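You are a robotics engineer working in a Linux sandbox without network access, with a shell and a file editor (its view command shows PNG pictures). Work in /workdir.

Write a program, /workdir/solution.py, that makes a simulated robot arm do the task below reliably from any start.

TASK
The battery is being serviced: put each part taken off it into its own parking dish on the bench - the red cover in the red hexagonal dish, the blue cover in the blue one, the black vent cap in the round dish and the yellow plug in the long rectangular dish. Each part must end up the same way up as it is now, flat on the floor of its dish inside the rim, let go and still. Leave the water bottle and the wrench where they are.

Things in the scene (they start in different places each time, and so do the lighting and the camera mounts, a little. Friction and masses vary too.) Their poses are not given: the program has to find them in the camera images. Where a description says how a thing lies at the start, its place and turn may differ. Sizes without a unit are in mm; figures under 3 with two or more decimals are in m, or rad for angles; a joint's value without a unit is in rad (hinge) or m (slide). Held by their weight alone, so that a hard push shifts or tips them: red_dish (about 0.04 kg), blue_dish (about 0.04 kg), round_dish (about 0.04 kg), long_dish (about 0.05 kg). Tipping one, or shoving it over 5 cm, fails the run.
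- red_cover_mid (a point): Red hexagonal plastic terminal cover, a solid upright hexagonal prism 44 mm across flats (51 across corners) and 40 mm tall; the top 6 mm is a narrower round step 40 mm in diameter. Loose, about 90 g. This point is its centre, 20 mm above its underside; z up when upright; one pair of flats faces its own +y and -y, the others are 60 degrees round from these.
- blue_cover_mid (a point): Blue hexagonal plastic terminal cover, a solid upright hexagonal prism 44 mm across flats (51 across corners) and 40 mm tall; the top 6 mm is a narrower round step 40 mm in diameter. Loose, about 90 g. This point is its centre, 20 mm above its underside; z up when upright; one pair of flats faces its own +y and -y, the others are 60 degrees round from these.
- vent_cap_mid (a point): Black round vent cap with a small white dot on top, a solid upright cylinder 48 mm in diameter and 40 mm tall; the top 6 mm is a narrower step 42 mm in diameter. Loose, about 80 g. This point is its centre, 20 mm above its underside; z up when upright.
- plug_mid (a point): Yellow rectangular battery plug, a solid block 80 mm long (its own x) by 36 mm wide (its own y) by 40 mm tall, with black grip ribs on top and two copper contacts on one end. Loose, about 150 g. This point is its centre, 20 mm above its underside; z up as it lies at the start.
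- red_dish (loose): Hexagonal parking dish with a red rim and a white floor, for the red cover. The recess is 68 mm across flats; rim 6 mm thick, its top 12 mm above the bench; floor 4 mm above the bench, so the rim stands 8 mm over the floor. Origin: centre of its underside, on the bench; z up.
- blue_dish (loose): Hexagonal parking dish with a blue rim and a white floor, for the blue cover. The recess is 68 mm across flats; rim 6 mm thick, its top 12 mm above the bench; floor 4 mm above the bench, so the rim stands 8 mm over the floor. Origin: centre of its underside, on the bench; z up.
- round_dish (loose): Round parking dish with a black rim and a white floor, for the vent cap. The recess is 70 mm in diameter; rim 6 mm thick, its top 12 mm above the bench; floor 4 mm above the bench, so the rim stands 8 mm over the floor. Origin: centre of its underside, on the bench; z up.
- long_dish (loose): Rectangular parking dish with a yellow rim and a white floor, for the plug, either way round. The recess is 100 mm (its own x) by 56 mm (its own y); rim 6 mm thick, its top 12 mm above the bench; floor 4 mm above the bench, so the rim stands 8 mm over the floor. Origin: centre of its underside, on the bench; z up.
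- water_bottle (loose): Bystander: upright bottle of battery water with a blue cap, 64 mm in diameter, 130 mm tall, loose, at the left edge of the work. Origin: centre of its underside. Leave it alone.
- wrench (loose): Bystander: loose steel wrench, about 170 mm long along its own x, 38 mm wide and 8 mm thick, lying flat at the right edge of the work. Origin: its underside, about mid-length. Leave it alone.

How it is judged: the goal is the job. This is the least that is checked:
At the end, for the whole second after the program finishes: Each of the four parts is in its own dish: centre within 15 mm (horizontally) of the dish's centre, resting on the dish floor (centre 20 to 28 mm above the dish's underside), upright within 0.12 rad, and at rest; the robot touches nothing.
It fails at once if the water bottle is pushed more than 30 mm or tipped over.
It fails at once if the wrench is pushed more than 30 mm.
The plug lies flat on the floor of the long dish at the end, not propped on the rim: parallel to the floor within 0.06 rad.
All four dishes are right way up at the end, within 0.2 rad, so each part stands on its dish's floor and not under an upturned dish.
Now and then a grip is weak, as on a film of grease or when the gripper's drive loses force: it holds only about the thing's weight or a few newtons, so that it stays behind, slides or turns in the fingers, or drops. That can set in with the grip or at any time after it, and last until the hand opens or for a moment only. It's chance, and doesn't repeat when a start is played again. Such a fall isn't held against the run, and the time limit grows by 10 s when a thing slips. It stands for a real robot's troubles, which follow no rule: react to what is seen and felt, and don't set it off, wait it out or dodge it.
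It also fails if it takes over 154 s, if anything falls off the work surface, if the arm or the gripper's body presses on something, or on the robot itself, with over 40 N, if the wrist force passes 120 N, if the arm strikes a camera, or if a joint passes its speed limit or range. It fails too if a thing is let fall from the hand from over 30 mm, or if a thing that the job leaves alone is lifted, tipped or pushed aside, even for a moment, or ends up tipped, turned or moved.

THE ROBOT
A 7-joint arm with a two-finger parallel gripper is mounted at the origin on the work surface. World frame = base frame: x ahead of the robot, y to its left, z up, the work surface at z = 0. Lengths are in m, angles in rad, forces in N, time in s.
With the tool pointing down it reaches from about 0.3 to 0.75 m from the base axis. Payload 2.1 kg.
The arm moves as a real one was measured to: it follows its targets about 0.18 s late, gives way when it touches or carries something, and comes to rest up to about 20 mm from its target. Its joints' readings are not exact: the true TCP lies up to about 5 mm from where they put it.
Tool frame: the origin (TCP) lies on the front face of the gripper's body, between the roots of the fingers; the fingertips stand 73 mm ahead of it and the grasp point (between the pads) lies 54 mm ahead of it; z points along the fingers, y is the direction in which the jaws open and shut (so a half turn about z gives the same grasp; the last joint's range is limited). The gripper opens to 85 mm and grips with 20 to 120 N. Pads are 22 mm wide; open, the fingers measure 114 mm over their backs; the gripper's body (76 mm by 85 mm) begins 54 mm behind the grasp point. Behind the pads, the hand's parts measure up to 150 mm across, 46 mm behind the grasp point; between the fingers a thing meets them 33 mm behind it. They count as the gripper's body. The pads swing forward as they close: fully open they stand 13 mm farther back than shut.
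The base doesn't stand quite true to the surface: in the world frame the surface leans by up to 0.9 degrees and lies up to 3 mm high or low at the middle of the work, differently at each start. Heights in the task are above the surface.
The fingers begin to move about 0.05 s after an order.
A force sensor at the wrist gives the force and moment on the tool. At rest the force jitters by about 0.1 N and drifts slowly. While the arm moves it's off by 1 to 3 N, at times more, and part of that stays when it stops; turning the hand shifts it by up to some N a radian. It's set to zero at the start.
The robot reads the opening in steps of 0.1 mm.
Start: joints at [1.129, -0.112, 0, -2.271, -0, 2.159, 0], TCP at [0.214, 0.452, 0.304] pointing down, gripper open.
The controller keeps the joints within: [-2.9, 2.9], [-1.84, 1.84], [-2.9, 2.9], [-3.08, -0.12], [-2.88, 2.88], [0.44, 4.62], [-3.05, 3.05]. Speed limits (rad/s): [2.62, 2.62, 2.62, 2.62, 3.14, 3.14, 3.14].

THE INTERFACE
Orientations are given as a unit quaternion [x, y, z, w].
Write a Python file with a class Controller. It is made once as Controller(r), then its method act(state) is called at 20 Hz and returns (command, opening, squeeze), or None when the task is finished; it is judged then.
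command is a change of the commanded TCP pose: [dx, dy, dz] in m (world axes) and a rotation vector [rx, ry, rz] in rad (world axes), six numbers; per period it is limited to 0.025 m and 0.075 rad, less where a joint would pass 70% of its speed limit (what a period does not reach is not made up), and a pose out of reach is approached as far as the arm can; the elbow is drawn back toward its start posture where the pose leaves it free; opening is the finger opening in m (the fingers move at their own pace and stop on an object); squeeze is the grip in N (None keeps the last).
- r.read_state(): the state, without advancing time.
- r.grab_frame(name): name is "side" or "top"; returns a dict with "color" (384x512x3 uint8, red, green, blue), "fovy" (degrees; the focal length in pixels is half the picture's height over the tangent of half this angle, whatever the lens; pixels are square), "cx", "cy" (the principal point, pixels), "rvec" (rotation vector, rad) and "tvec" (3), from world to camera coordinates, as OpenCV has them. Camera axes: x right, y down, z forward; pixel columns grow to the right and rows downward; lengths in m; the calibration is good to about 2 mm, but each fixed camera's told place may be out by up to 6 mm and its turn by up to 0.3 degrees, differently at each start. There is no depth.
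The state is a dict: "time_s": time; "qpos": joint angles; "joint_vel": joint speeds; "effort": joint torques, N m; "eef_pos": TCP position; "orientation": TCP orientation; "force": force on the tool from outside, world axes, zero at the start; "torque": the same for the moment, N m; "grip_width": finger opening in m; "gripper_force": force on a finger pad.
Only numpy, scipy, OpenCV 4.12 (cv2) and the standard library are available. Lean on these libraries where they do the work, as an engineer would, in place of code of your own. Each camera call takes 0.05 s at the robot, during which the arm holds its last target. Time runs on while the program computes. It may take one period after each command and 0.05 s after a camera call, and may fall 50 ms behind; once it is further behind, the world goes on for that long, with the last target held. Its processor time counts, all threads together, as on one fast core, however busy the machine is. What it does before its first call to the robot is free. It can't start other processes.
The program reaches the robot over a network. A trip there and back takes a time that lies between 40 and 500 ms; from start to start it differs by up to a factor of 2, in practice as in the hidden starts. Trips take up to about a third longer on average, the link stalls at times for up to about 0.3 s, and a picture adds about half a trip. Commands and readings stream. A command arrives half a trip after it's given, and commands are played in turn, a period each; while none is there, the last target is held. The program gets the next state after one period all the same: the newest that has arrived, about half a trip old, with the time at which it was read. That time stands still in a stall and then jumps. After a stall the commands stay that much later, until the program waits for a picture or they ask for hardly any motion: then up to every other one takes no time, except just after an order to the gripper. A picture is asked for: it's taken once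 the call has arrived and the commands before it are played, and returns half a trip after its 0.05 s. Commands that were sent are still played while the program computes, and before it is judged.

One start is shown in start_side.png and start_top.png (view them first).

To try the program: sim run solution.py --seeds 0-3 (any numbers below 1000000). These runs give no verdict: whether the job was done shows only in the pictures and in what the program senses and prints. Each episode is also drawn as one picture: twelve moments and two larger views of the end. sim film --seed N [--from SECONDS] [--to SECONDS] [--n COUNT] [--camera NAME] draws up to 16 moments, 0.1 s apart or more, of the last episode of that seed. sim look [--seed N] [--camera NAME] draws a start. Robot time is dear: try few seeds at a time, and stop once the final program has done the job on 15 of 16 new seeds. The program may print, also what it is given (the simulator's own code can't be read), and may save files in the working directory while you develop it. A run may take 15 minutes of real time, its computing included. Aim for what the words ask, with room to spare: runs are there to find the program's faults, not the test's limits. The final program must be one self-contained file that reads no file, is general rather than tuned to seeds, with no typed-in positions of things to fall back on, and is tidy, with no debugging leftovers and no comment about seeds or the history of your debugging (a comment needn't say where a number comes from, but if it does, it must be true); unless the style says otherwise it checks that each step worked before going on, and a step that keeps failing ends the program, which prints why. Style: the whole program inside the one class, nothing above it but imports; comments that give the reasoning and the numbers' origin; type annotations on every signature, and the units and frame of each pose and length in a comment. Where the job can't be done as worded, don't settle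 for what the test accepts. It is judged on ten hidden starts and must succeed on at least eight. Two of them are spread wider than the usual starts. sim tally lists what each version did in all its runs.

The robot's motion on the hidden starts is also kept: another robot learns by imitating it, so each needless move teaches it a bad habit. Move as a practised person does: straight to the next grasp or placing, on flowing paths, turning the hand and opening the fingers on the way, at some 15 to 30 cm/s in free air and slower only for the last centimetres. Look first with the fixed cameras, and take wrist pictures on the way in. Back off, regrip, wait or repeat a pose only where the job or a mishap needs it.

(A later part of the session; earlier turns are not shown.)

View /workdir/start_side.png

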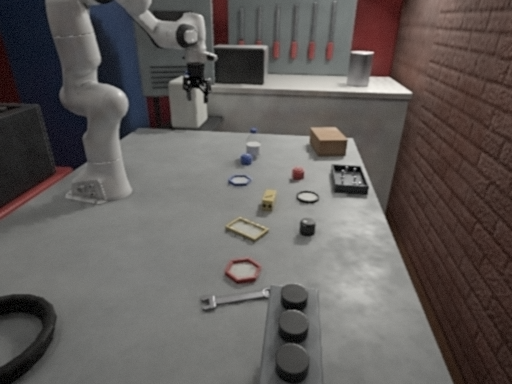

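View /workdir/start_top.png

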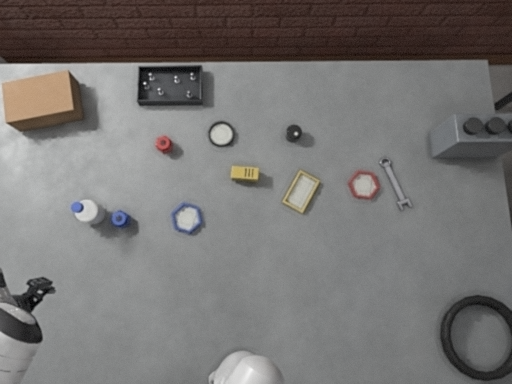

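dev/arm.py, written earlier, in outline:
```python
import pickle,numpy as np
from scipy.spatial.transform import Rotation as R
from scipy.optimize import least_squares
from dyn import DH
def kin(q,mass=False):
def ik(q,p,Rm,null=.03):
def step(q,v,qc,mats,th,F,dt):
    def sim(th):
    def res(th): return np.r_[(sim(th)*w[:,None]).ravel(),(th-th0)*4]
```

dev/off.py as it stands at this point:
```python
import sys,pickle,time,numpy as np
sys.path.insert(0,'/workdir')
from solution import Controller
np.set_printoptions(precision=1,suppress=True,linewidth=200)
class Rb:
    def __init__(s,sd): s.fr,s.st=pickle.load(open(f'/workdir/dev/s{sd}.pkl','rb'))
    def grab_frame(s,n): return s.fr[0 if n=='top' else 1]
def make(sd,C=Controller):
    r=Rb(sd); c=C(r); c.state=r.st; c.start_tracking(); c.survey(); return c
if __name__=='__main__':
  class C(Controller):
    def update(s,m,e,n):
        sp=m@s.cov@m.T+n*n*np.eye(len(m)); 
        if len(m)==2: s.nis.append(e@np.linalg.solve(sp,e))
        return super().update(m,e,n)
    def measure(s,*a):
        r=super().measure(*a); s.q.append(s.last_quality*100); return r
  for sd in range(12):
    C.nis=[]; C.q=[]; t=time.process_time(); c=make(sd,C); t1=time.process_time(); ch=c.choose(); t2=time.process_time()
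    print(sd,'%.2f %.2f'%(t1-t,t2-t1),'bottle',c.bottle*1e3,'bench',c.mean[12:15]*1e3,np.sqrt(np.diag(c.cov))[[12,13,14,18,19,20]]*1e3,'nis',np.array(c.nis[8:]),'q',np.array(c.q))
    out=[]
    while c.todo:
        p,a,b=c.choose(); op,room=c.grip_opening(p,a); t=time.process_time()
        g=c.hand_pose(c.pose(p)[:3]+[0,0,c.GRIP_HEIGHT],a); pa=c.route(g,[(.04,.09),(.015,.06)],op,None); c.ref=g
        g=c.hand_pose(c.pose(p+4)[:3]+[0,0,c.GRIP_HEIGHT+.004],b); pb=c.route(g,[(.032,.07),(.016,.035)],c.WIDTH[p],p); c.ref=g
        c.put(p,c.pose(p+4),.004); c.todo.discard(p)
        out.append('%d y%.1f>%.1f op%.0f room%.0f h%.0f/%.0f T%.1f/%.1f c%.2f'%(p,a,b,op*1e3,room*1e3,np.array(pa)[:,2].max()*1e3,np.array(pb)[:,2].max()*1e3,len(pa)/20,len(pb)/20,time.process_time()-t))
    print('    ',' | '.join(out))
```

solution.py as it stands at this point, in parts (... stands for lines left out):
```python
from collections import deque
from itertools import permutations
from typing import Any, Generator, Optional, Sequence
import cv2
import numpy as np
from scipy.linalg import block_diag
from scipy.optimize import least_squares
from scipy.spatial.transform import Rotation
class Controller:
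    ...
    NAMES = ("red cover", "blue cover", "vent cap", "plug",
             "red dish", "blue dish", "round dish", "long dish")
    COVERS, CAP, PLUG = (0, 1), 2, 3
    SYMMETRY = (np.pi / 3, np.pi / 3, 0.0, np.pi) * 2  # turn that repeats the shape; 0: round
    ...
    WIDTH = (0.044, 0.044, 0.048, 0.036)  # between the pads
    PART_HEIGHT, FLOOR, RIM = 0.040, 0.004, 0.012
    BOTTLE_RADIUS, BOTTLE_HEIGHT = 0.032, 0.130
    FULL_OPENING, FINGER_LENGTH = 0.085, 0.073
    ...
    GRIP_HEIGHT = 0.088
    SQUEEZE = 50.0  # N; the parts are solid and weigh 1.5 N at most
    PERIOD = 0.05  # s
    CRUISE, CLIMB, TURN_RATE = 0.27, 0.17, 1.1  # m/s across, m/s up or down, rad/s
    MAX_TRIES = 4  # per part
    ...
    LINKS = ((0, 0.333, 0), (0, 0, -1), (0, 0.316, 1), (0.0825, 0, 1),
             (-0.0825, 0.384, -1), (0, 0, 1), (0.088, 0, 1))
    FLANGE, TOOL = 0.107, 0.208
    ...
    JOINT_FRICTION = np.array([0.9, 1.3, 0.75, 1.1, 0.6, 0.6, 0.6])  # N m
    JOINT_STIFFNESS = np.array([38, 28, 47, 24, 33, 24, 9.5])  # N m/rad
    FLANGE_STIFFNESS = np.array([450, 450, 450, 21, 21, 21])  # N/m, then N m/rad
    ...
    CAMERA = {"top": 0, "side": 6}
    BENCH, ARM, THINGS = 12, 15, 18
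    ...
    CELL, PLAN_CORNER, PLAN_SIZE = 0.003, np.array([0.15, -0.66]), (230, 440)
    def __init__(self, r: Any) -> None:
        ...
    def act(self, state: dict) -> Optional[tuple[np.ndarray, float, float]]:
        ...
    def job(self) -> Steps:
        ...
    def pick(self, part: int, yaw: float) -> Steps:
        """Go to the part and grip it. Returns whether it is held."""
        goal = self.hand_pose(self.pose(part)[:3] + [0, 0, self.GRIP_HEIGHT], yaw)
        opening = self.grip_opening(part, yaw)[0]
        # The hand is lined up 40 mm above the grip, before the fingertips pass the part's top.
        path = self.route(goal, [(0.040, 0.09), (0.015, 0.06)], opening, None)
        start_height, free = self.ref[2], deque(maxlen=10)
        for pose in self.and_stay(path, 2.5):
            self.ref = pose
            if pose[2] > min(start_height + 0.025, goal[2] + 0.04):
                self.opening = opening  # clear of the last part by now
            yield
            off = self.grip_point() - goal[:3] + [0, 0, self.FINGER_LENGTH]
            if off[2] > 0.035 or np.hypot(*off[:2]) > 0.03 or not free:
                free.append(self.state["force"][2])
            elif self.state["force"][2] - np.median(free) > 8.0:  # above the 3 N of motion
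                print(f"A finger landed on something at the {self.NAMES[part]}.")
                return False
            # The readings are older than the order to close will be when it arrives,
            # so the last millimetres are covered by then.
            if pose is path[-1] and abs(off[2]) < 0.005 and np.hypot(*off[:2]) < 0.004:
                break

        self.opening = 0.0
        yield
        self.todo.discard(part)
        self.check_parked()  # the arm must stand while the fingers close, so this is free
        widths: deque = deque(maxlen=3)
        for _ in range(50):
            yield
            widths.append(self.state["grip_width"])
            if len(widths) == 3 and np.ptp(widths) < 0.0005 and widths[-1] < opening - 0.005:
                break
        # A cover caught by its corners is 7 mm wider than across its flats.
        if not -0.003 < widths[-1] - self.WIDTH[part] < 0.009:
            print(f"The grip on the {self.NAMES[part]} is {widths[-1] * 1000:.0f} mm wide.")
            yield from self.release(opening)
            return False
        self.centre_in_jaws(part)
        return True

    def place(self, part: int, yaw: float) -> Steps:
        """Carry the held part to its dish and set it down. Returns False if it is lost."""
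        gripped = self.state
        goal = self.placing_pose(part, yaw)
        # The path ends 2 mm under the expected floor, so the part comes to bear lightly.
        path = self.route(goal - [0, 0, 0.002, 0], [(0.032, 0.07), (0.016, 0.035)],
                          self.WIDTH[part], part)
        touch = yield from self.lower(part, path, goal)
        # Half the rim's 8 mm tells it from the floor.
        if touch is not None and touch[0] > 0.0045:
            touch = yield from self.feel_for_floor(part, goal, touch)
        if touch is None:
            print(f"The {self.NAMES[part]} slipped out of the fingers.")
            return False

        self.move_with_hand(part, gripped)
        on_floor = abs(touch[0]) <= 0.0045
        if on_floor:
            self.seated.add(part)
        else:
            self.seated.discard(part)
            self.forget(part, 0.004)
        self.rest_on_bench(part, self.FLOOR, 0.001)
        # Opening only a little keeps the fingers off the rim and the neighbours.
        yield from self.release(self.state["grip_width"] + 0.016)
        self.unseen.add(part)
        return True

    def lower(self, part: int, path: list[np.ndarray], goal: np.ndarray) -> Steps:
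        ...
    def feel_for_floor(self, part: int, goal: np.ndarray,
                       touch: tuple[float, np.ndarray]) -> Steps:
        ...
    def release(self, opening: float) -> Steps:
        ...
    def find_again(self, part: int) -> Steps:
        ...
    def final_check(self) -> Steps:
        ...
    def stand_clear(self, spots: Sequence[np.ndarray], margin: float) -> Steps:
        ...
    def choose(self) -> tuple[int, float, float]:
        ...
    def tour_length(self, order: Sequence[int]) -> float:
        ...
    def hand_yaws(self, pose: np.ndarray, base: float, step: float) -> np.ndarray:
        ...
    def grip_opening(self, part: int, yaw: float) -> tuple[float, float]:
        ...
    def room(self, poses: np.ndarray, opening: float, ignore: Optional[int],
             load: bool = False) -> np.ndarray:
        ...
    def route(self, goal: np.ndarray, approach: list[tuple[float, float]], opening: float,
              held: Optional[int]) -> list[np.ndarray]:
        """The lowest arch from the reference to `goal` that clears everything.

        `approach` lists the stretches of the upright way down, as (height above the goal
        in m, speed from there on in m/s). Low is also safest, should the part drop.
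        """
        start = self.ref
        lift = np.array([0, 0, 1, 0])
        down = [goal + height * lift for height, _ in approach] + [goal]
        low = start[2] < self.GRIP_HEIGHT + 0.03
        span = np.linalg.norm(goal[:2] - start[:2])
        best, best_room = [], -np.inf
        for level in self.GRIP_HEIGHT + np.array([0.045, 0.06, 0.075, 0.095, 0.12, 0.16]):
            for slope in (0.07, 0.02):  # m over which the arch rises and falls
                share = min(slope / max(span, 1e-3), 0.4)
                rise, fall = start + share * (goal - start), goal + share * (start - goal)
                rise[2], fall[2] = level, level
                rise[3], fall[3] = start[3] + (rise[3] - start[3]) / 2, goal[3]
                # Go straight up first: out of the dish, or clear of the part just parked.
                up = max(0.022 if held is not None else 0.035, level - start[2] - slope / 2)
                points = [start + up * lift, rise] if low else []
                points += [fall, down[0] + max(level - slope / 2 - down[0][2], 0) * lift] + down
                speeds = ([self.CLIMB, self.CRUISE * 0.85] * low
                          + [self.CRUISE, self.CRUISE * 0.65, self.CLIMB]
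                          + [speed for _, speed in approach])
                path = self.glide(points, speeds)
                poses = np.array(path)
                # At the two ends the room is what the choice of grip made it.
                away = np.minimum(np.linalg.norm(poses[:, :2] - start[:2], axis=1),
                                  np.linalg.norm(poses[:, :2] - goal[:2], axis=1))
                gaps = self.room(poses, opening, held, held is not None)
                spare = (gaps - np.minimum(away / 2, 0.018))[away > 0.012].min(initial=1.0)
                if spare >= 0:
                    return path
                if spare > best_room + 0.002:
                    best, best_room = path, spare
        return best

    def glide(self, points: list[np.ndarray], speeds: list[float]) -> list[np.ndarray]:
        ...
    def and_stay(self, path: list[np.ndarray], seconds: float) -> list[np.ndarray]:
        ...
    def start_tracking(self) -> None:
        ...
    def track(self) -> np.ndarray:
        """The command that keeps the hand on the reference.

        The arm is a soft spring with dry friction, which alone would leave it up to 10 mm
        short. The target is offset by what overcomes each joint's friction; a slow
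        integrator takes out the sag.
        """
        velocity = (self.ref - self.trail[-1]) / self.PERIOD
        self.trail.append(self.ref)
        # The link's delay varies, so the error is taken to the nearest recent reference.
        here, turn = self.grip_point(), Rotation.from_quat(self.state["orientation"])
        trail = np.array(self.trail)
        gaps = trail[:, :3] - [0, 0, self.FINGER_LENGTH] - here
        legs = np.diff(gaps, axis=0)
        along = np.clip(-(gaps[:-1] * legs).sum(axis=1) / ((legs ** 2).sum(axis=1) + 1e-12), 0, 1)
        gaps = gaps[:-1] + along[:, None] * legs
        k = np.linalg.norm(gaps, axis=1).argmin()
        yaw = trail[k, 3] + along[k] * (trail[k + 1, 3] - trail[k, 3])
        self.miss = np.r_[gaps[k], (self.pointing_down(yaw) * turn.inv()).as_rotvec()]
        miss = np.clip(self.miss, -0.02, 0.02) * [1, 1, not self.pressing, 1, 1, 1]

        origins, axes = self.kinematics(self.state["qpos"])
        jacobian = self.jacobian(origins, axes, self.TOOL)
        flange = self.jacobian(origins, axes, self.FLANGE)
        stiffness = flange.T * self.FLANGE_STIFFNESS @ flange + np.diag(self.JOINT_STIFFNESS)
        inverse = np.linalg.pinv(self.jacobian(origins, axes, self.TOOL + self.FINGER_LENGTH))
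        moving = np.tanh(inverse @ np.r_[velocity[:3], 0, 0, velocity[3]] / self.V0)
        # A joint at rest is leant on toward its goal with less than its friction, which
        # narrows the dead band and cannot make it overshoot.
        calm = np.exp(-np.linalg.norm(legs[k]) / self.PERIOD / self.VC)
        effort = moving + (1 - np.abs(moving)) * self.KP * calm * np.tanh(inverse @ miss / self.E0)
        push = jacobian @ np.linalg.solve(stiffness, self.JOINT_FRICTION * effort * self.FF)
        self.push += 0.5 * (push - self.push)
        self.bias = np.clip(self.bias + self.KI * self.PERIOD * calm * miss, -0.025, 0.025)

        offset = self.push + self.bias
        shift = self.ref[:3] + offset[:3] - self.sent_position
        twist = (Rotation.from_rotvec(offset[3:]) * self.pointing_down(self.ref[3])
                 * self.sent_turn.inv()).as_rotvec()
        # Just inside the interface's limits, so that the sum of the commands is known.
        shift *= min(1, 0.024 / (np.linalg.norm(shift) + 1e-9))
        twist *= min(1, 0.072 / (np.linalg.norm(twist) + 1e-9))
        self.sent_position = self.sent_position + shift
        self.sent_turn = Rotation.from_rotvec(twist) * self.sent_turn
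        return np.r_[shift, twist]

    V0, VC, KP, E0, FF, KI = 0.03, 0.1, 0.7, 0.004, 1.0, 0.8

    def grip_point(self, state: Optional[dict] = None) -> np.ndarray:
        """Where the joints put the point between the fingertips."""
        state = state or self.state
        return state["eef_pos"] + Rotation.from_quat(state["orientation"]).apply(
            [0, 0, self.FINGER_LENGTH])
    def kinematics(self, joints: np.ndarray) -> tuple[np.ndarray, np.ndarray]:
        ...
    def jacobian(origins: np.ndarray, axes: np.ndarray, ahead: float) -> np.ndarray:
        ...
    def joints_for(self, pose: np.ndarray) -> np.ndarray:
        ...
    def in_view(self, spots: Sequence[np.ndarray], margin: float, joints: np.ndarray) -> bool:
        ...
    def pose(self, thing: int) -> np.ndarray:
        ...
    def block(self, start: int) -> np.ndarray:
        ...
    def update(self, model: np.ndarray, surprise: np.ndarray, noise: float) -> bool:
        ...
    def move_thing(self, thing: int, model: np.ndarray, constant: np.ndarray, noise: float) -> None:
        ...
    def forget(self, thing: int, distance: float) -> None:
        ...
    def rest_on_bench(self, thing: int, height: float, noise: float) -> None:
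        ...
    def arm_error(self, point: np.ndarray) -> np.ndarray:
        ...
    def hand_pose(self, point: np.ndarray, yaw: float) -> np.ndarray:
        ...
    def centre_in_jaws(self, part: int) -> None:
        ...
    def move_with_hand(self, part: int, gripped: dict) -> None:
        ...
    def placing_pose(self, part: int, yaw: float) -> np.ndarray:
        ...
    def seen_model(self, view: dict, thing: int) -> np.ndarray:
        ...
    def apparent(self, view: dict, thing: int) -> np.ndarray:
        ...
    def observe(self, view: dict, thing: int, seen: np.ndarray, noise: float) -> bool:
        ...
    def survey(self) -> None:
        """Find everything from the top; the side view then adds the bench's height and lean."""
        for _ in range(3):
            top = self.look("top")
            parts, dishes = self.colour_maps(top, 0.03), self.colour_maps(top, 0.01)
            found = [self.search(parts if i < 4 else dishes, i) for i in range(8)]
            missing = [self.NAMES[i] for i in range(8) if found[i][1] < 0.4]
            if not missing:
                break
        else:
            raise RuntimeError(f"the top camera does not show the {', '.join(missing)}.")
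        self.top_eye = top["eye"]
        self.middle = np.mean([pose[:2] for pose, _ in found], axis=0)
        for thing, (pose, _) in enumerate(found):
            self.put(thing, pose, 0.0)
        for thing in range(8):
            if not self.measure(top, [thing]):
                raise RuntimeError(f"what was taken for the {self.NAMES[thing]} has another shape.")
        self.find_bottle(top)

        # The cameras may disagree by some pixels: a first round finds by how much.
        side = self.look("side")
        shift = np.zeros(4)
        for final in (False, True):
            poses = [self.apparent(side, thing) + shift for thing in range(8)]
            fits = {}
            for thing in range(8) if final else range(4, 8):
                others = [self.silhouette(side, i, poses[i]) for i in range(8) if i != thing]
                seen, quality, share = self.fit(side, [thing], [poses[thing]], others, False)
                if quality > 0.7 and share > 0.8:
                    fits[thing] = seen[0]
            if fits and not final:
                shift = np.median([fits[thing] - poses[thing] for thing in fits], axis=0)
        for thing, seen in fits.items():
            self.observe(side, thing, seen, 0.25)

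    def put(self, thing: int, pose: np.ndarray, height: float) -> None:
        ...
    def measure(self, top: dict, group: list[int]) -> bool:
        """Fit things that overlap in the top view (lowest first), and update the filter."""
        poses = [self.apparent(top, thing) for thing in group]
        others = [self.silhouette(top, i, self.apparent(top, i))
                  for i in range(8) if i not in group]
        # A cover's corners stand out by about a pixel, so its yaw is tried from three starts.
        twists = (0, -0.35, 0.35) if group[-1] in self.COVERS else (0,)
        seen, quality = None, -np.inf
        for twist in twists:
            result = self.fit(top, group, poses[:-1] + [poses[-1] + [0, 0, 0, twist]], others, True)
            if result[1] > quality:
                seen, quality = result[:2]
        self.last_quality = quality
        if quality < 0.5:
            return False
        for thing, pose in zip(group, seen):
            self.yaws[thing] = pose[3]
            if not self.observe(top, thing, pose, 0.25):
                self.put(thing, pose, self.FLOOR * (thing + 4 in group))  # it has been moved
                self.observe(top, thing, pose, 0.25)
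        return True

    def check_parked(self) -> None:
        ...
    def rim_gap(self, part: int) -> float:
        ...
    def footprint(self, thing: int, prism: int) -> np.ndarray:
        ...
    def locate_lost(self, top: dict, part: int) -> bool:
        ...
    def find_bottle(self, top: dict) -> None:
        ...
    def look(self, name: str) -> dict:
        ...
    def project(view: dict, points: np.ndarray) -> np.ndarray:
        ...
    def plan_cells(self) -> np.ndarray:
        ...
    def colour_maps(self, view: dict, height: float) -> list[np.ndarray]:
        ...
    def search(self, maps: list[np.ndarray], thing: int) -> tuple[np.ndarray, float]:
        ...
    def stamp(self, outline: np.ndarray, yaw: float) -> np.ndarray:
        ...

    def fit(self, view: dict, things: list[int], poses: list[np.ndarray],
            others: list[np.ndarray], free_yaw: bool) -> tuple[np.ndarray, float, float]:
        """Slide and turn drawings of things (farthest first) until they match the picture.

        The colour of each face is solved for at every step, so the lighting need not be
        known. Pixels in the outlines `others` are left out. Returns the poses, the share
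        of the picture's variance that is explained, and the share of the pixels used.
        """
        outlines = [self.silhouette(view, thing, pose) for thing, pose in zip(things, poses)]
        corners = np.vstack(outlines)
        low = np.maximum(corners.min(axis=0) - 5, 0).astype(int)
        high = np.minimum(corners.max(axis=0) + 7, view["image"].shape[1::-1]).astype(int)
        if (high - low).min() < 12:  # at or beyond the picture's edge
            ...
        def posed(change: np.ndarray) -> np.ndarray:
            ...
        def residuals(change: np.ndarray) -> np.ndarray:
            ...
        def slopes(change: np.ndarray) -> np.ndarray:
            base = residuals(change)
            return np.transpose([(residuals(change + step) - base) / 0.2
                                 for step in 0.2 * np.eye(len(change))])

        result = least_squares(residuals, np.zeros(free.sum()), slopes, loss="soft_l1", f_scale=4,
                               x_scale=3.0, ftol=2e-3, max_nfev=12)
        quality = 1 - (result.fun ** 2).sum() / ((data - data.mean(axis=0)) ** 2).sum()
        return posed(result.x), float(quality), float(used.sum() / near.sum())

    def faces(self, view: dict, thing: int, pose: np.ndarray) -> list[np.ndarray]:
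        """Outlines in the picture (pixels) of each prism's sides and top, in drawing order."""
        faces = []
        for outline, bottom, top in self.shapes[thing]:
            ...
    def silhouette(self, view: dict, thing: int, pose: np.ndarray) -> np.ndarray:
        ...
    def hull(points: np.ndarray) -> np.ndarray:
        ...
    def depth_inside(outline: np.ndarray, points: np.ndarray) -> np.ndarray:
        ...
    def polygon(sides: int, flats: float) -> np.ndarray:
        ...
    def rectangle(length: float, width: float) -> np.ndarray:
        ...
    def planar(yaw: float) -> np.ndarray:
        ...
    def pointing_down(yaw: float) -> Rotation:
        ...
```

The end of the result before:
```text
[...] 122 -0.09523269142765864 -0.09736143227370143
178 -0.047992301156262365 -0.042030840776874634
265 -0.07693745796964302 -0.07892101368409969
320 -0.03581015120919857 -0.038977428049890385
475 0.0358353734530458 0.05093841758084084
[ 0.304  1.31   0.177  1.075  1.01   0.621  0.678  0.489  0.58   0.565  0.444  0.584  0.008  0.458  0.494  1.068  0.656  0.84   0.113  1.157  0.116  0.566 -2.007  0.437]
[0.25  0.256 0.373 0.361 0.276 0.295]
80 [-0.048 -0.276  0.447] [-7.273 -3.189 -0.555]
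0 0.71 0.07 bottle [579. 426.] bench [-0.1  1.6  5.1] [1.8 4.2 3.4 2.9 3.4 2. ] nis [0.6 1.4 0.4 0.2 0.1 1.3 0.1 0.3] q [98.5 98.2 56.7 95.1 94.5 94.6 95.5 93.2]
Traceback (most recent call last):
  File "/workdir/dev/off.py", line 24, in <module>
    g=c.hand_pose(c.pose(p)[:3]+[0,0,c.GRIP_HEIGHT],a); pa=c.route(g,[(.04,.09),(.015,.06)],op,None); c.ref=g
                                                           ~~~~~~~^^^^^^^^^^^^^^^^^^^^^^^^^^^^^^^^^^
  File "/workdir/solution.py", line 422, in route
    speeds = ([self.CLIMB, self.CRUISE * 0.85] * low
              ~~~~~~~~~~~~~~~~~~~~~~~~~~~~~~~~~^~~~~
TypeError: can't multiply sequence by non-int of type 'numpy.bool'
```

```bash
cd /workdir; sed -i 's/low = start\[2\] < self.GRIP_HEIGHT + 0.03/low = bool(start[2] < self.GRIP_HEIGHT + 0.03)/' solution.py; OMP_NUM_THREADS=1 python3 dev/off.py
cat > dev/trk.py <<'E'
import sys,numpy as np
sys.path.insert(0,'/workdir/dev')
from off import *
import arm
from scipy.spatial.transform import Rotation as R
from multiprocessing import Pool
TH=np.array([0.9,1.3,0.75,1.08,0.8,0.62,0.65,.49,.58,.56,.44,.58,.1,.46,.55,1,.7,.8,.11,1.3,0,.6,-2,0])
def ep(a):
    sd,kw=a; rng=np.random.default_rng(sd); c=make(sd)
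    for k,v in kw.items(): setattr(c,k,v)
    th=TH.copy(); th[:7]*=rng.uniform(.7,1.3,7); th[20:23]+=rng.normal(0,.7,3)
    nd=[2,5,8,11][sd%4]; q=np.array(c.state['qpos']); qc=arm.Q0.copy(); v=np.zeros(7); pc,Rc,_=arm.kin(qc); Q=[qc]*3
    sts=[c.state]*nd; out=[]; F=np.zeros(3)
    def tick():
        nonlocal q,v,qc,pc,Rc
        d=c.track(); pc=pc+d[:3]; Rc=R.from_rotvec(d[3:]).as_matrix()@Rc; qc=arm.ik(qc,pc,Rc); Q.append(qc)
        for _ in range(2): q,v=arm.step(q,v,Q[-2],arm.kin(q,True)[2:],th,F,.025)
        p,Rm,_=arm.kin(q); sts.append(dict(qpos=q,eef_pos=p,orientation=R.from_matrix(Rm).as_quat())); c.state=sts[-nd]
        return c.grip_point(sts[-1])+[0,0,.073]
    while c.todo:
        p,a,b=c.choose(); op,room=c.grip_opening(p,a)
        for k,(t,y,ap) in enumerate(((p,a,[(.04,.09),(.015,.06)]),(p+4,b,[(.032,.07),(.016,.035)]))):
            g=c.hand_pose(c.pose(t)[:3]+[0,0,c.GRIP_HEIGHT],y); pa=c.route(g,ap,op,p if k else None); F[2]=-1.*k; tr=[]; s0=c.ref[:3]
            for c.ref in pa+[pa[-1]]*(nd+4):
                c.pressing=k and np.linalg.norm(c.ref[:3]-g[:3])<.03
                tr.append(tick())
            for _ in range(10): tick()
            tr=np.array(tr); e=tr-g[:3]; i=np.where(e[:,2]>(.012 if k else .025))[0][-1]; j=np.where(tr[:,2]>s0[2]+.02)[0]; j=j[0] if len(j) and s0[2]<.2 else 0
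            out.append(np.r_[np.hypot(*e[i,:2]),np.hypot(*e[-1,:2]),abs(e[-1,2]),np.hypot(*(tr[j]-tr[0])[:2]),np.linalg.norm(c.miss[3:5])*57.3e-3,abs(c.miss[5])*57.3e-3]*1e3)
        c.put(p,c.pose(p+4),.004); c.todo.discard(p)
    return out
if __name__=='__main__':
    with Pool(4) as P:
        for kw in eval(sys.argv[1]):
            o=np.vstack(P.map(ep,[(s,kw) for s in range(8)])); print(kw,'mean',o.mean(0),'max',o.max(0))
E
OMP_NUM_THREADS=1 python3 dev/trk.py "[{},dict(FF=0,KI=0),dict(FF=0),dict(KP=0),dict(KI=0),dict(KI=.4),dict(KI=1.3),dict(FF=.7),dict(VC=.05),dict(VC=.2),dict(E0=.008),dict(V0=.015),dict(V0=.06)]"
```

```text
0 0.74 0.07 bottle [579. 426.] bench [-0.1  1.6  5.1] [1.8 4.2 3.4 2.9 3.4 2. ] nis [0.6 1.4 0.4 0.2 0.1 1.3 0.1 0.3] q [98.5 98.2 56.7 95.1 94.5 94.6 95.5 93.2]
     3 y-0.5>-0.3 op68 room73 h302/131 T2.6/1.9 c0.01 | 0 y-0.2>-0.5 op76 room66 h146/133 T2.0/2.6 c0.01 | 1 y-0.1>-0.1 op76 room54 h148/163 T2.1/2.7 c0.02 | 2 y-0.1>-0.1 op80 room42 h145/163 T1.9/2.8 c0.02
1 0.70 0.06 bottle [540. 399.] bench [ -1.2 -10.9   3.1] [1.8 4.6 3.6 2.7 3.1 1.8] nis [2.2 0.1 0.5 0.2 5.7 0.3] q [98.9 98.9 58.  95.7 95.7 95.7 96.9 91.6]
     2 y1.1>1.1 op80 room32 h302/148 T3.0/2.5 c0.01 | 1 y1.4>0.9 op76 room90 h147/133 T2.1/2.4 c0.01 | 0 y0.8>0.6 op76 room47 h145/133 T1.9/2.5 c0.01 | 3 y0.3>-1.1 op68 room47 h147/148 T2.1/3.5 c0.02
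Traceback (most recent call last):
  File "/workdir/dev/off.py", line 19, in <module>
    C.nis=[]; C.q=[]; t=time.process_time(); c=make(sd,C); t1=time.process_time(); ch=c.choose(); t2=time.process_time()
                                               ~~~~^^^^^^
  File "/workdir/dev/off.py", line 9, in make
    r=Rb(sd); c=C(r); c.state=r.st; c.start_tracking(); c.survey(); return c
                                                        ~~~~~~~~^^
  File "/workdir/solution.py", line 665, in survey
    raise RuntimeError(f"what was taken for the {self.NAMES[thing]} has another shape.")
RuntimeError: what was taken for the vent cap has another shape.
multiprocessing.pool.RemoteTraceback: 
"""
Traceback (most recent call last):
  File "/workdir/dev/trk.py", line 9, in ep
    sd,kw=a; rng=np.random.default_rng(sd); c=make(sd)
                                              ~~~~^^^^
  File "/workdir/dev/off.py", line 9, in make
    r=Rb(sd); c=C(r); c.state=r.st; c.start_tracking(); c.survey(); return c
                                                        ~~~~~~~~^^
  File "/workdir/solution.py", line 665, in survey
    raise RuntimeError(f"what was taken for the {self.NAMES[thing]} has another shape.")
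RuntimeError: what was taken for the vent cap has another shape.
"""

The above exception was the direct cause of the following exception:

Traceback (most recent call last):
  File "/workdir/dev/trk.py", line 35, in <module>
    o=np.vstack(P.map(ep,[(s,kw) for s in range(8)])); print(kw,'mean',o.mean(0),'max',o.max(0))
                ~~~~~^^^^^^^^^^^^^^^^^^^^^^^^^^^^^^^
RuntimeError: what was taken for the vent cap has another shape.
```

```bash
cd /workdir; wc -l solution.py; python3 - <<'E'
s=open('solution.py').read()
s=s.replace("quality = 1 - (result.fun ** 2).sum() / ((data - data.mean(axis=0)) ** 2).sum()","quality = 1 - np.abs(result.fun).sum() / np.abs(data - data.mean(axis=0)).sum()")
s=s.replace("of the picture's variance that is explained","of the picture's contrast that is explained").replace("quality < 0.5:","quality < 0.3:").replace("quality > 0.7 and","quality > 0.5 and")
open('solution.py','w').write(s)
E
OMP_NUM_THREADS=1 python3 dev/off.py;OMP_NUM_THREADS=1 python3 dev/trk.py "[{},dict(FF=0,KI=0),dict(FF=0),dict(KP=0),dict(KI=0),dict(KI=.4),dict(KI=1.3),dict(FF=.7),dict(VC=.05),dict(VC=.2),dict(E0=.008),dict(V0=.015),dict(V0=.06)]"
```

```text
950 solution.py
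0 0.74 0.07 bottle [579. 426.] bench [-0.1  1.6  5.1] [1.8 4.2 3.4 2.9 3.4 2. ] nis [0.6 1.4 0.4 0.2 0.1 1.3 0.1 0.3] q [88.7 87.1 58.6 81.7 83.2 82.4 81.8 81.1]
     3 y-0.5>-0.3 op68 room73 h302/131 T2.6/1.9 c0.01 | 0 y-0.2>-0.5 op76 room66 h146/133 T2.0/2.6 c0.01 | 1 y-0.1>-0.1 op76 room54 h148/163 T2.1/2.7 c0.02 | 2 y-0.1>-0.1 op80 room42 h145/163 T1.9/2.8 c0.02
1 0.73 0.07 bottle [540. 399.] bench [ -1.2 -10.9   3.1] [1.8 4.6 3.6 2.7 3.1 1.8] nis [2.2 0.1 0.5 0.2 5.8 0.3] q [90.7 91.1 54.  83.1 84.4 84.8 84.9 80.8]
     2 y1.1>1.1 op80 room32 h302/148 T3.0/2.5 c0.02 | 1 y1.4>0.9 op76 room90 h147/133 T2.1/2.4 c0.01 | 0 y0.7>0.6 op76 room47 h145/133 T1.9/2.5 c0.01 | 3 y0.3>-1.1 op68 room47 h147/148 T2.1/3.5 c0.02
2 0.72 0.07 bottle [555. 420.] bench [ 0.1 -0.9  8.2] [1.8 5.2 3.5 3.  3.6 2.1] nis [0.6 1.7 0.4 0.5 1.  0.1 0.9] q [88.8 87.7 46.7 80.8 81.9 82.2 83.5 83.5]
     0 y1.1>1.2 op76 room60 h302/130 T2.7/1.8 c0.01 | 1 y1.3>1.7 op76 room27 h146/147 T2.0/2.1 c0.01 | 2 y1.7>1.7 op80 room52 h144/163 T1.8/2.5 c0.02 | 3 y0.4>1.1 op68 room60 h148/133 T3.0/2.5 c0.01
3 0.79 0.07 bottle [378. 447.] bench [-0.3 11.2 -2.9] [1.8 4.6 3.1 2.7 3.2 1.9] nis [0.4 0.6 0.3 7.4 0.9 0.1 0.8 0.9] q [89.6 87.2 61.1 81.2 81.5 82.7 82.4 82.1]
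     1 y0.9>1.0 op76 room95 h302/133 T3.2/2.5 c0.01 | 0 y0.5>0.8 op76 room128 h148/133 T2.3/2.4 c0.01 | 3 y0.8>1.9 op68 room24 h144/133 T1.8/2.5 c0.01 | 2 y1.1>1.1 op80 room20 h148/163 T2.2/4.1 c0.03
4 0.71 0.08 bottle [549. 420.] bench [-0.2 -8.7 -0.4] [1.8 4.3 3.2 2.8 3.2 1.8] nis [0.1 1.3 0.1 1.5 0.7 0.3 0.5 0.6] q [90.4 87.1 57.3 83.  82.8 83.8 80.  79.3]
     0 y0.7>0.7 op76 room68 h302/133 T3.2/2.6 c0.01 | 2 y0.7>0.7 op80 room139 h148/131 T2.3/1.9 c0.01 | 1 y0.5>0.9 op76 room119 h146/133 T2.1/3.0 c0.01 | 3 y1.7>0.4 op68 room26 h148/133 T2.5/3.0 c0.01
5 0.76 0.06 bottle [546. 438.] bench [ 0.   3.9 13.9] [1.8 4.7 3.1 2.6 3.1 1.9] nis [0.3 1.4 5.5 1.7 1.2 0.7 0.1 0.1] q [89.5 89.  60.3 82.8 86.8 84.  83.5 83.1]
     3 y1.4>1.6 op68 room143 h302/133 T2.2/2.6 c0.01 | 1 y1.6>1.5 op76 room75 h145/132 T1.9/2.2 c0.01 | 0 y1.2>1.5 op76 room29 h133/163 T1.8/3.8 c0.02 | 2 y1.5>1.5 op80 room61 h145/132 T1.9/2.2 c0.01
6 0.76 0.07 bottle [531. 459.] bench [ 0.8 -6.5 -3.2] [1.8 4.6 3.2 2.7 3.  1.8] nis [1.6 0.7 0.6 2.5 0.  0.9 0.2 0.2] q [89.4 86.8 56.3 81.4 84.1 85.3 82.  82.5]
     1 y0.9>1.0 op76 room31 h302/133 T3.3/2.2 c0.01 | 0 y0.9>0.6 op76 room98 h146/133 T2.0/2.5 c0.01 | 3 y1.8>2.6 op68 room69 h148/133 T2.6/2.6 c0.01 | 2 y2.3>2.3 op80 room27 h147/132 T2.0/2.1 c0.01
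7 0.62 0.05 bottle [456. 405.] bench [ 0.2 10.7  9.3] [1.8 5.8 3.4 2.8 3.3 1.8] nis [1.  1.8 2.7 0.5 0.1 2.1 1.8] q [91.  88.  60.3 82.8 85.5 83.9 81.7 84.2]
     2 y1.1>1.1 op80 room58 h302/148 T2.7/2.8 c0.02 | 3 y1.3>2.4 op68 room58 h146/133 T1.9/2.6 c0.01 | 0 y2.2>2.0 op76 room24 h148/132 T2.4/2.2 c0.01 | 1 y1.6>1.4 op76 room51 h147/133 T2.2/2.5 c0.01
8 0.61 0.06 bottle [567. 399.] bench [-0.3 -7.5 -5.1] [1.8 3.8 3.1 2.6 3.  1.8] nis [0.2 1.1 1.3 0.5 0.8 0.6 0.  0.1] q [89.2 87.8 54.7 81.8 83.5 82.2 84.9 80.5]
     3 y2.3>2.3 op68 room102 h302/148 T3.0/2.6 c0.01 | 1 y2.4>1.8 op76 room58 h145/133 T1.9/2.6 c0.01 | 2 y1.8>1.8 op80 room34 h146/148 T2.0/2.6 c0.02 | 0 y1.2>0.9 op76 room74 h148/133 T2.3/3.5 c0.01
9 0.64 0.06 bottle [501. 411.] bench [-0.1 -6.5  2.1] [1.8 5.1 3.3 2.7 3.2 1.8] nis [3.5 0.5 0.5 1.5 0.3 0.  0.1] q [90.2 90.  55.4 79.6 83.9 83.3 81.8 81.4]
     1 y-0.2>-0.1 op76 room22 h302/148 T3.0/2.8 c0.02 | 2 y-0.1>-0.1 op80 room30 h147/131 T2.1/1.9 c0.01 | 0 y0.3>0.5 op76 room155 h148/132 T2.4/2.1 c0.01 | 3 y-0.9>0.3 op68 room341 h148/133 T3.1/2.8 c0.01
10 0.62 0.06 bottle [462. 405.] bench [ 0.6 -9.8  5.5] [1.8 4.2 3.4 2.7 3.1 1.9] nis [0.7 0.6 1.2 1.2 0.1 1.7 0. ] q [87.6 86.3 57.7 82.  84.4 84.1 83.  83.3]
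     2 y1.1>1.1 op80 room112 h302/133 T2.7/2.8 c0.01 | 1 y0.9>0.8 op76 room82 h147/148 T2.1/2.6 c0.01 | 0 y-0.1>-0.6 op76 room27 h148/148 T2.6/2.8 c0.02 | 3 y-0.8>-0.8 op68 room42 h148/163 T2.3/3.4 c0.02
11 0.59 0.06 bottle [534. 405.] bench [-0.1  4.6 -2. ] [1.8 4.3 3.1 2.7 3.2 1.8] nis [1.1 1.2 2.2 0.5 0.5 0.1 1.2 0.9] q [91.1 88.9 59.1 82.2 81.9 83.4 83.  79.7]
     0 y1.1>1.3 op76 room51 h302/133 T3.1/2.3 c0.01 | 1 y1.0>1.0 op76 room50 h148/132 T2.5/2.2 c0.01 | 2 y1.0>1.0 op80 room96 h148/163 T2.6/3.7 c0.03 | 3 y0.4>-0.7 op68 room147 h148/163 T3.0/3.9 c0.03
{} mean [2.829 1.419 0.913 9.158 0.24  0.2  ] max [ 6.182  3.926  2.64  27.134  0.563  0.528]
{'FF': 0, 'KI': 0} mean [ 6.995  6.714  2.402 15.68   0.826  0.824] max [12.71  12.084  5.268 36.337  1.335  1.375]
{'FF': 0} mean [ 5.949  3.682  1.625 17.027  0.417  0.631] max [17.543  7.254  5.766 48.098  0.979  1.982]
{'KP': 0} mean [3.062 2.2   0.736 9.732 0.329 0.325] max [ 7.815  5.062  3.244 28.208  0.947  1.185]
{'KI': 0} mean [4.217 2.836 1.627 9.862 0.335 0.2  ] max [ 8.063  6.406  5.233 27.415  0.665  0.624]
{'KI': 0.4} mean [2.866 1.519 0.968 9.359 0.247 0.183] max [ 5.744  3.951  2.9   26.795  0.601  0.587]
{'KI': 1.3} mean [2.942 1.316 0.979 9.665 0.226 0.199] max [ 6.659  4.347  2.34  27.415  0.572  0.893]
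{'FF': 0.7} mean [ 3.376  1.991  0.87  12.017  0.285  0.309] max [ 8.754  5.076  3.062 36.805  0.644  1.124]
{'VC': 0.05} mean [2.991 1.542 0.846 9.151 0.274 0.211] max [ 6.954  4.178  2.563 27.138  0.637  0.657]
{'VC': 0.2} mean [2.666 1.36  0.993 9.367 0.202 0.197] max [ 5.915  3.753  2.725 27.259  0.469  0.619]
{'E0': 0.008} mean [2.824 1.559 0.856 9.381 0.264 0.228] max [ 6.973  3.882  2.871 27.374  0.632  0.69 ]
{'V0': 0.015} mean [2.895 1.388 1.018 9.058 0.231 0.18 ] max [ 6.713  3.757  2.87  27.335  0.543  0.691]
{'V0': 0.06} mean [ 2.838  1.569  0.79  10.399  0.238  0.209] max [ 6.828  4.505  2.399 27.836  0.59   0.681]
```

```bash
cd /workdir; python3 - <<'E'
s=open('solution.py').read()
s=s.replace("""        moving = np.tanh(inverse @ np.r_[velocity[:3], 0, 0, velocity[3]] / self.V0)
""","""        rates = inverse @ np.r_[velocity[:3], 0, 0, velocity[3]]
        moving = np.tanh(rates / self.V0)
""")
s=s.replace("""self.JOINT_FRICTION * effort * self.FF)
""","""self.JOINT_FRICTION * effort * self.FF
                                          + self.KD * self.JOINT_DAMPING * rates)
""")
s=s.replace("    V0, VC, KP, E0, FF, KI = 0.03, 0.1, 0.7, 0.004, 1.0, 0.8","    V0, VC, KP, E0, FF, KI, KD = 0.03, 0.15, 0.7, 0.004, 1.0, 0.8, 0\n    JOINT_DAMPING = np.array([3.7, 5.4, 4.6, 4.4, 3, 1.7, 1.3])")
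s=s.replace("up = max(0.022 if held is not None else 0.035, level - start[2] - slope / 2)","up = max(0.028 if held is not None else 0.042, level - start[2] - slope / 2)")
s=s.replace("[self.CLIMB, self.CRUISE * 0.85] * low","[0.11, self.CRUISE * 0.75] * low")
open('solution.py','w').write(s)
t=open('dev/trk.py').read()
t=t.replace("[(.04,.09),(.015,.06)]","kw.get('A',[(.04,.09),(.015,.06)])").replace("[(.032,.07),(.016,.035)]","kw.get('B',[(.032,.07),(.016,.035)])").replace("s0[2]+.02)","s0[2]+(.012 if k else .025))")
t=t.replace("o=np.vstack(P.map(ep,[(s,kw) for s in range(8)])); print(kw,'mean',o.mean(0),'max',o.max(0))","o=np.vstack(P.map(ep,[(s,kw) for s in range(12)])); np.set_printoptions(precision=1); print(kw,'pick',o[::2].mean(0)[:4],o[::2].max(0)[:4],'place',o[1::2].mean(0)[:4],o[1::2].max(0)[:4])")
open('dev/trk.py','w').write(t)
E
OMP_NUM_THREADS=1 python3 dev/trk.py "[{},dict(KD=.3),dict(KD=.6),dict(KD=1),dict(KP=.9),dict(KP=.9,FF=1.15),dict(B=[(.04,.06),(.016,.035)]),dict(B=[(.036,.05),(.016,.03)],A=[(.05,.08),(.015,.06)]),dict(CRUISE=.22)]"
```

```text
{} pick [3.2 1.3 1.  3.1] [6.8 3.  2.6 7.5] place [2.6 1.6 0.9 2.3] [8.  3.9 2.3 6.6]
{'KD': 0.3} pick [3.3 1.3 1.1 2.4] [6.7 2.6 2.9 5.6] place [2.6 1.4 0.9 2.2] [6.9 3.3 2.2 5.3]
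{'KD': 0.6} pick [4.  1.4 1.1 1.7] [7.3 3.2 3.2 5.2] place [3.3 1.3 1.2 2.4] [6.  3.2 2.9 4.7]
{'KD': 1} pick [5.5 1.5 1.2 1.5] [8.4 3.9 3.4 4.4] place [4.4 1.2 1.6 2.9] [7.  4.  3.9 6.2]
{'KP': 0.9} pick [3.1 1.3 1.  2.7] [6.5 3.1 2.9 7. ] place [2.7 1.3 1.  2.3] [8.1 3.4 2.7 5.2]
{'KP': 0.9, 'FF': 1.15} pick [3.2 1.3 0.8 1.9] [7.2 3.3 2.8 5. ] place [2.7 1.1 1.3 2.1] [7.6 2.9 3.4 4.5]
{'B': [(0.04, 0.06), (0.016, 0.035)]} pick [3.2 1.3 1.  3.1] [6.8 3.1 2.6 7.2] place [2.6 1.6 1.  2.4] [7.3 4.  2.5 6.6]
{'B': [(0.036, 0.05), (0.016, 0.03)], 'A': [(0.05, 0.08), (0.015, 0.06)]} pick [2.4 1.3 0.9 3.2] [6.6 3.1 2.5 7.3] place [2.4 1.6 1.  2.5] [6.5 4.1 2.4 6.2]
{'CRUISE': 0.22} pick [2.7 1.2 1.  3. ] [5.1 2.9 2.7 6.9] place [2.3 1.6 1.  2.1] [7.7 3.8 2.3 5.7]
```

```bash
cd /workdir; python3 - <<'E'
s=open('solution.py').read()
s=s.replace("""self.JOINT_FRICTION * effort * self.FF
                                          + self.KD * self.JOINT_DAMPING * rates)
""","""self.JOINT_FRICTION * effort * self.FF)
""")
s=s.replace("1.0, 0.8, 0\n    JOINT_DAMPING = np.array([3.7, 5.4, 4.6, 4.4, 3, 1.7, 1.3])","1.1, 0.8").replace("FF, KI, KD = 0.03, 0.15, 0.7","FF, KI = 0.03, 0.15, 0.85")
s=s.replace("[(0.040, 0.09), (0.015, 0.06)]","[(0.048, 0.085), (0.015, 0.06)]").replace("lined up 40 mm","lined up 48 mm").replace("[(0.032, 0.07), (0.016, 0.035)]","[(0.036, 0.06), (0.016, 0.033)]")
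open('solution.py','w').write(s)
E
cat > dev/wrap.py <<'E'

import pickle, hashlib
Base=Controller
class Controller(Base):
    def __init__(s,r):
        super().__init__(r); s.log=[]; s.pics=[]; np.set_printoptions(precision=1,suppress=True,linewidth=200)
    def p(s,*a): print('%.1f'%s.state['time_s'],*a)
    def act(s,st):
        o=super().act(st)
        s.log.append((dict(st),s.ref.copy(),s.sent_position.copy(),s.sent_turn.as_quat(),s.opening))
        if o is None:
            n=hashlib.md5(s.pics[0][1]['matrix'].tobytes()).hexdigest()[:6]; print('log',n)
            pickle.dump((s.log,s.pics),open(f'/workdir/dev/l_{n}.pkl','wb'))
        return o
    def look(s,n):
        v=super().look(n); s.pics.append((s.state['time_s'],dict(v,image=v['image'].astype(np.uint8)),s.mean.copy(),s.yaws.copy())); return v
    def centre_in_jaws(s,p):
        e=(s.grip_point()-s.ref[:3]+[0,0,.073])*1e3
        s.p('grip',s.NAMES[p],'w %.1f f %.0f'%(s.state['grip_width']*1e3,s.state['gripper_force']),'track',e); super().centre_in_jaws(p)
    def lower(s,p,path,goal):
        r=yield from super().lower(p,path,goal)
        s.p('  touch',r and ('%.1f'%(r[0]*1e3),r[1]),'track',(s.grip_point()-goal[:3])[:2]*1e3,'w %.1f f %.0f'%(s.state['grip_width']*1e3,s.state['gripper_force'])); return r
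    def measure(s,top,g):
        b=s.pose(g[-1])-s.pose(g[0]); r=super().measure(top,g)
        if len(s.pics)>1:
            a=s.pose(g[-1])-s.pose(g[0]); m=s.SYMMETRY[g[-1]] or 1e-9
            s.p('    seen',g,r,'q %.2f'%s.last_quality,'expected',b[:2]*1e3,'off',a[:2]*1e3,'yaw %.0f'%np.degrees((a[3]+m/2)%m-m/2),'gap %.1f'%(s.rim_gap(g[-1])*1e3))
        return r
    def locate_lost(s,top,p):
        r=super().locate_lost(top,p); s.p('    lost',p,r,'score %.2f'%s.last_score,s.pose(p)*1e3); return r
E
cat > dev/go.sh <<'E'
cd /workdir; cat solution.py dev/wrap.py $2 > dev/run.py; sim run dev/run.py --seeds $1
E
sh dev/go.sh 0-3
```

```text
seed 0: ran (34.97 s, 0.97 s of it while the program computed)
  peaks (forces smoothed over 0.04 s; joint_speed as a share of its limit): {'wrist_N': 8.88, 'joint_speed': 0.35}
  printed:
    5.1 grip plug w 35.3 f 51 track [ 0.1  1.1 -1.5]
    7.5   touch ('0.9', array([-0.9,  0.4])) track [0.4 1.6] w 35.3 f 51
    11.2 grip red cover w 43.0 f 53 track [2.5 0.6 1.4]
    15.1   touch ('-2.1', array([-1.,  0.])) track [-0.5  0.4] w 43.0 f 53
    18.2     seen [4, 0] True q 0.61 expected [-0.6 -0.1] off [8.9 4.8] yaw -1 gap 3.0
    18.2     seen [7, 3] True q 0.78 expected [0.3 1.3] off [2.7 3.9] yaw 1 gap 4.6
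    19.0 grip blue cover w 42.9 f 53 track [1.  0.6 0.9]
    22.1   touch ('0.3', array([-1. ,  0.3])) track [0.1 1.7] w 42.9 f 54
    25.3     seen [5, 1] True q 0.37 expected [0.1 1.7] off [-4.3 10. ] yaw -6 gap 1.0
    26.3 grip vent cap w 46.4 f 52 track [-0.1 -1.1 -0.1]
    30.5   touch ('-0.8', array([-0.8,  0.6])) track [-0.6 -0.4] w 46.4 f 52
    32.9     seen [6, 2] True q 0.62 expected [-0.6 -0.4] off [ 3.7 -2.9] yaw 0 gap 6.0
    Done: all four parts were seen in their dishes.
    log cffb06
seed 1: ran (51.04 s, 1.18 s of it while the program computed)
  peaks (forces smoothed over 0.04 s; joint_speed as a share of its limit): {'wrist_N': 8.34, 'joint_speed': 0.33}
  printed:
    4.8 grip vent cap w 46.3 f 51 track [ 0.8  1.6 -0.9]
    7.7   touch ('-0.3', array([-1. ,  0.1])) track [0.7 3.5] w 46.3 f 52
    10.4     seen [6, 2] True q 0.61 expected [0.8 3.5] off [-5.3  9. ] yaw -0 gap 0.3
    The vent cap is not well inside its dish.
    10.9 grip blue cover w 42.9 f 53 track [-0.7  0.5 -0.9]
    14.3   touch ('-0.8', array([-1. , -0.2])) track [-1.3 -0.7] w 42.9 f 54
    17.5 grip red cover w 42.9 f 52 track [ 2.  -0.4  1.4]
    21.0   touch ('-2.5', array([-0.9,  0.3])) track [-1.2 -0.3] w 43.7 f 14
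    23.9     seen [4, 0] True q 0.76 expected [-1.4 -0.1] off [ 0.3 -0.2] yaw 1 gap 11.5
    23.9     seen [5, 1] True q 0.77 expected [-1.  -0.9] off [ 1.2 -1. ] yaw -1 gap 10.1
    24.6 grip plug w 35.2 f 50 track [ 1.3 -0.3  0.4]
    28.3   touch ('3.6', array([-1. , -0.1])) track [1.3 2.5] w 35.2 f 50
    31.4     seen [7, 3] True q 0.80 expected [1.4 3.2] off [3.8 7.5] yaw 2 gap 2.0
    32.0 grip vent cap w 46.3 f 51 track [ 1.3 -0.2  1.6]
    34.6   touch ('-2.0', array([-1., -0.])) track [-0.5  0.1] w 46.3 f 51
    36.6     seen [6, 2] False q 0.20 expected [-0.6  0.1] off [-0.6  0.1] yaw 0 gap 10.0
    36.6     seen [2] True q 0.37 expected [0. 0.] off [0. 0.] yaw 0 gap -123.7
    36.6     lost 2 True score 0.53 [567.  -75.3  -2.4   0. ]
    The vent cap is not well inside its dish.
    The grip on the vent cap is 0 mm wide.
    42.3     seen [6, 2] True q 0.59 expected [3.3 9. ] off [-2.7 -1.3] yaw 0 gap 7.6
    42.3     lost 2 True score 0.58 [700.2 -66.7   0.2   0. ]
    45.4 grip vent cap w 46.3 f 51 track [1.9 0.5 1.2]
    47.1   touch ('-1.1', array([-1. ,  0.1])) track [-1.2 -1.2] w 46.3 f 52
    49.2     seen [6, 2] False q 0.20 expected [-1.2 -1.2] off [-1.2 -1.2] yaw 0 gap 8.8
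    49.2     seen [2] True q 0.37 expected [0. 0.] off [0. 0.] yaw 0 gap -122.2
    49.2     lost 2 True score 0.53 [569.8 -74.9  -2.4   0. ]
    The vent cap is not well inside its dish.
    Stopped: the vent cap is not parked after 4 tries.
    log 53b9a6
seed 2: ran (57.62 s, 1.23 s of it while the program computed)
  peaks (forces smoothed over 0.04 s; joint_speed as a share of its limit): {'wrist_N': 19.65, 'joint_speed': 0.38}
  printed:
    4.9 grip red cover w 43.2 f 51 track [ 0.3  2.2 -1.2]
    7.2   touch ('-1.4', array([-0.4,  0.9])) track [-1.5  0.1] w 43.2 f 51
    11.0 grip blue cover w 42.9 f 52 track [0.7 1.4 0.9]
    13.5   touch ('1.3', array([-0.7, -0.7])) track [-1.4  0.6] w 42.6 f 58
    16.4     seen [4, 0] True q 0.78 expected [-1.4 -0. ] off [-0.7  0.9] yaw -8 gap 9.4
    17.1 grip vent cap w 46.2 f 51 track [0.8 0.8 0.8]
    20.7   touch ('-0.7', array([-0.9, -0.4])) track [0.8 0.3] w 46.2 f 52
    25.5 grip plug w 35.1 f 51 track [2.5 1.5 0.9]
    28.6   touch ('0.9', array([-0.5,  0.9])) track [0.1 2.7] w 35.1 f 52
    30.6     seen [5, 1] True q 0.70 expected [-1.   0.6] off [2.6 0.5] yaw -0 gap 9.2
    30.6     seen [6, 2] True q 0.52 expected [3.  1.1] off [ 5.3 -1.2] yaw 0 gap 5.3
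    30.6     seen [7, 3] False q 0.19 expected [1.4 2.7] off [1.4 2.7] yaw 0 gap 6.9
    30.6     seen [7, 3] True q 0.50 expected [10.8 40.9] off [ 2.9 41.9] yaw -80 gap -32.6
    30.6     lost 3 True score 0.84 [ 582.2 -170.5   -1.6 2795.2]
    The plug is not well inside its dish.
    A finger landed on something at the plug.
    36.2     lost 3 False score 0.00 [ 582.2 -170.5   -1.6 2795.2]
    37.6     seen [7, 3] True q 0.59 expected [11.7 20.4] off [-2.2 11.2] yaw -4 gap -0.1
    37.6     lost 3 True score 0.74 [ 585.2 -189.6    2.2 1037.9]
    42.0 grip plug w 37.1 f 47 track [1.1 0.1 0.3]
    43.8   touch ('-0.3', array([-0.8,  0.6])) track [-1.  -0.4] w 37.1 f 47
    46.1     seen [7, 3] True q 0.38 expected [-1.  -0.4] off [-12.3 -27.4] yaw -1 gap -20.3
    The plug is not well inside its dish.
    49.0 grip plug w 35.6 f 49 track [2.8 0.7 0.9]
    50.6   touch ('5.1', array([-0.2,  1. ])) track [-0.9  0.3] w 35.6 f 49
    The plug touched 5 mm early.
    52.0   touch ('5.5', array([-0.7,  0.7])) track [ 0.2 -1.1] w 35.6 f 49
    53.4   touch ('5.5', array([-0.6,  0.8])) track [ 0.8 -1.5] w 35.6 f 49
    55.6     seen [7, 3] True q 0.48 expected [ 0.8 -1.5] off [-13.1 -25.3] yaw 0 gap -18.2
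    The plug is not well inside its dish.
    Stopped: the plug is not parked after 4 tries.
    log 147d16
seed 3: ran (58.61 s, 1.28 s of it while the program computed)
  peaks (forces smoothed over 0.04 s; joint_speed as a share of its limit): {'wrist_N': 10.87, 'joint_speed': 0.33}
  printed:
    5.6 grip blue cover w 42.9 f 53 track [ 0.8  1.7 -1. ]
    9.5   touch ('-4.0', array([-0.8,  0.6])) track [0.1 1. ] w 42.9 f 53
    13.5 grip red cover w 42.7 f 53 track [ 2.6 -1.3  2.2]
    16.6   touch ('-0.7', array([-1. ,  0.1])) track [-1.7 -0.2] w 42.7 f 53
    20.0     seen [4, 0] True q 0.74 expected [-1.9  0.1] off [-1.8  0.3] yaw -6 gap 9.2
    20.0     seen [5, 1] True q 0.76 expected [0.1 0.6] off [ 1.3 -0.1] yaw 1 gap 10.6
    20.9 grip plug w 34.9 f 52 track [1.7 0.8 2.2]
    23.8   touch ('3.9', array([-0.9, -0.3])) track [-0.  -1.7] w 34.9 f 52
    27.7 grip vent cap w 46.3 f 51 track [ 1.3 -0.5 -0.1]
    32.0   touch ('3.8', array([-0.7,  0.7])) track [-0.8  5.4] w 46.3 f 52
    34.1     seen [6, 2] True q 0.44 expected [-0.7  5.9] off [10.  24.7] yaw 0 gap -15.9
    The vent cap is not well inside its dish.
    34.1     seen [7, 3] True q 0.79 expected [ 0.1 -1.8] off [-3.8 -1. ] yaw -1 gap 5.3
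    37.3 grip vent cap w 45.3 f 51 track [ 2.5 -0.6  0.4]
    38.9   touch ('6.7', array([-1. , -0.1])) track [-0.6 -0.6] w 45.3 f 52
    The vent cap touched 7 mm early.
    40.3   touch ('7.0', array([-1. ,  0.3])) track [0.5 0.5] w 45.3 f 52
    41.7   touch ('6.9', array([-0.9,  0.4])) track [1.  0.2] w 45.3 f 52
    43.8     seen [6, 2] True q 0.34 expected [1.  0.2] off [6.5 2.7] yaw 0 gap 3.5
    The vent cap is not well inside its dish.
    46.9 grip vent cap w 46.2 f 51 track [ 2.8 -0.8 -0.2]
    48.5   touch ('2.5', array([0.3, 0.9])) track [ 0.6 -1.2] w 46.2 f 51
    50.7     seen [6, 2] False q 0.29 expected [ 0.6 -1.2] off [ 0.6 -1.2] yaw 0 gap 9.3
    50.7     seen [2] True q 0.63 expected [0. 0.] off [0. 0.] yaw 0 gap -95.7
    50.7     lost 2 True score 0.60 [ 550.6 -421.6    0.7    0. ]
    The vent cap is not well inside its dish.
    The grip on the vent cap is 0 mm wide.
    56.6     seen [6, 2] True q 0.67 expected [ -7.1 -14.4] off [ -8.  -11.5] yaw 0 gap -3.2
    56.6     lost 2 True score 0.64 [ 519.1 -325.4    4.     0. ]
    Stopped: the vent cap is not parked after 4 tries.
    log b3002a
seed 0 drawn, picture: /workdir/pics/film_17_0.png
seed 1 drawn, picture: /workdir/pics/film_17_1.png
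seed 2 drawn, picture: /workdir/pics/film_17_2.png
seed 3 drawn, picture: /workdir/pics/film_17_3.png
4 run
```

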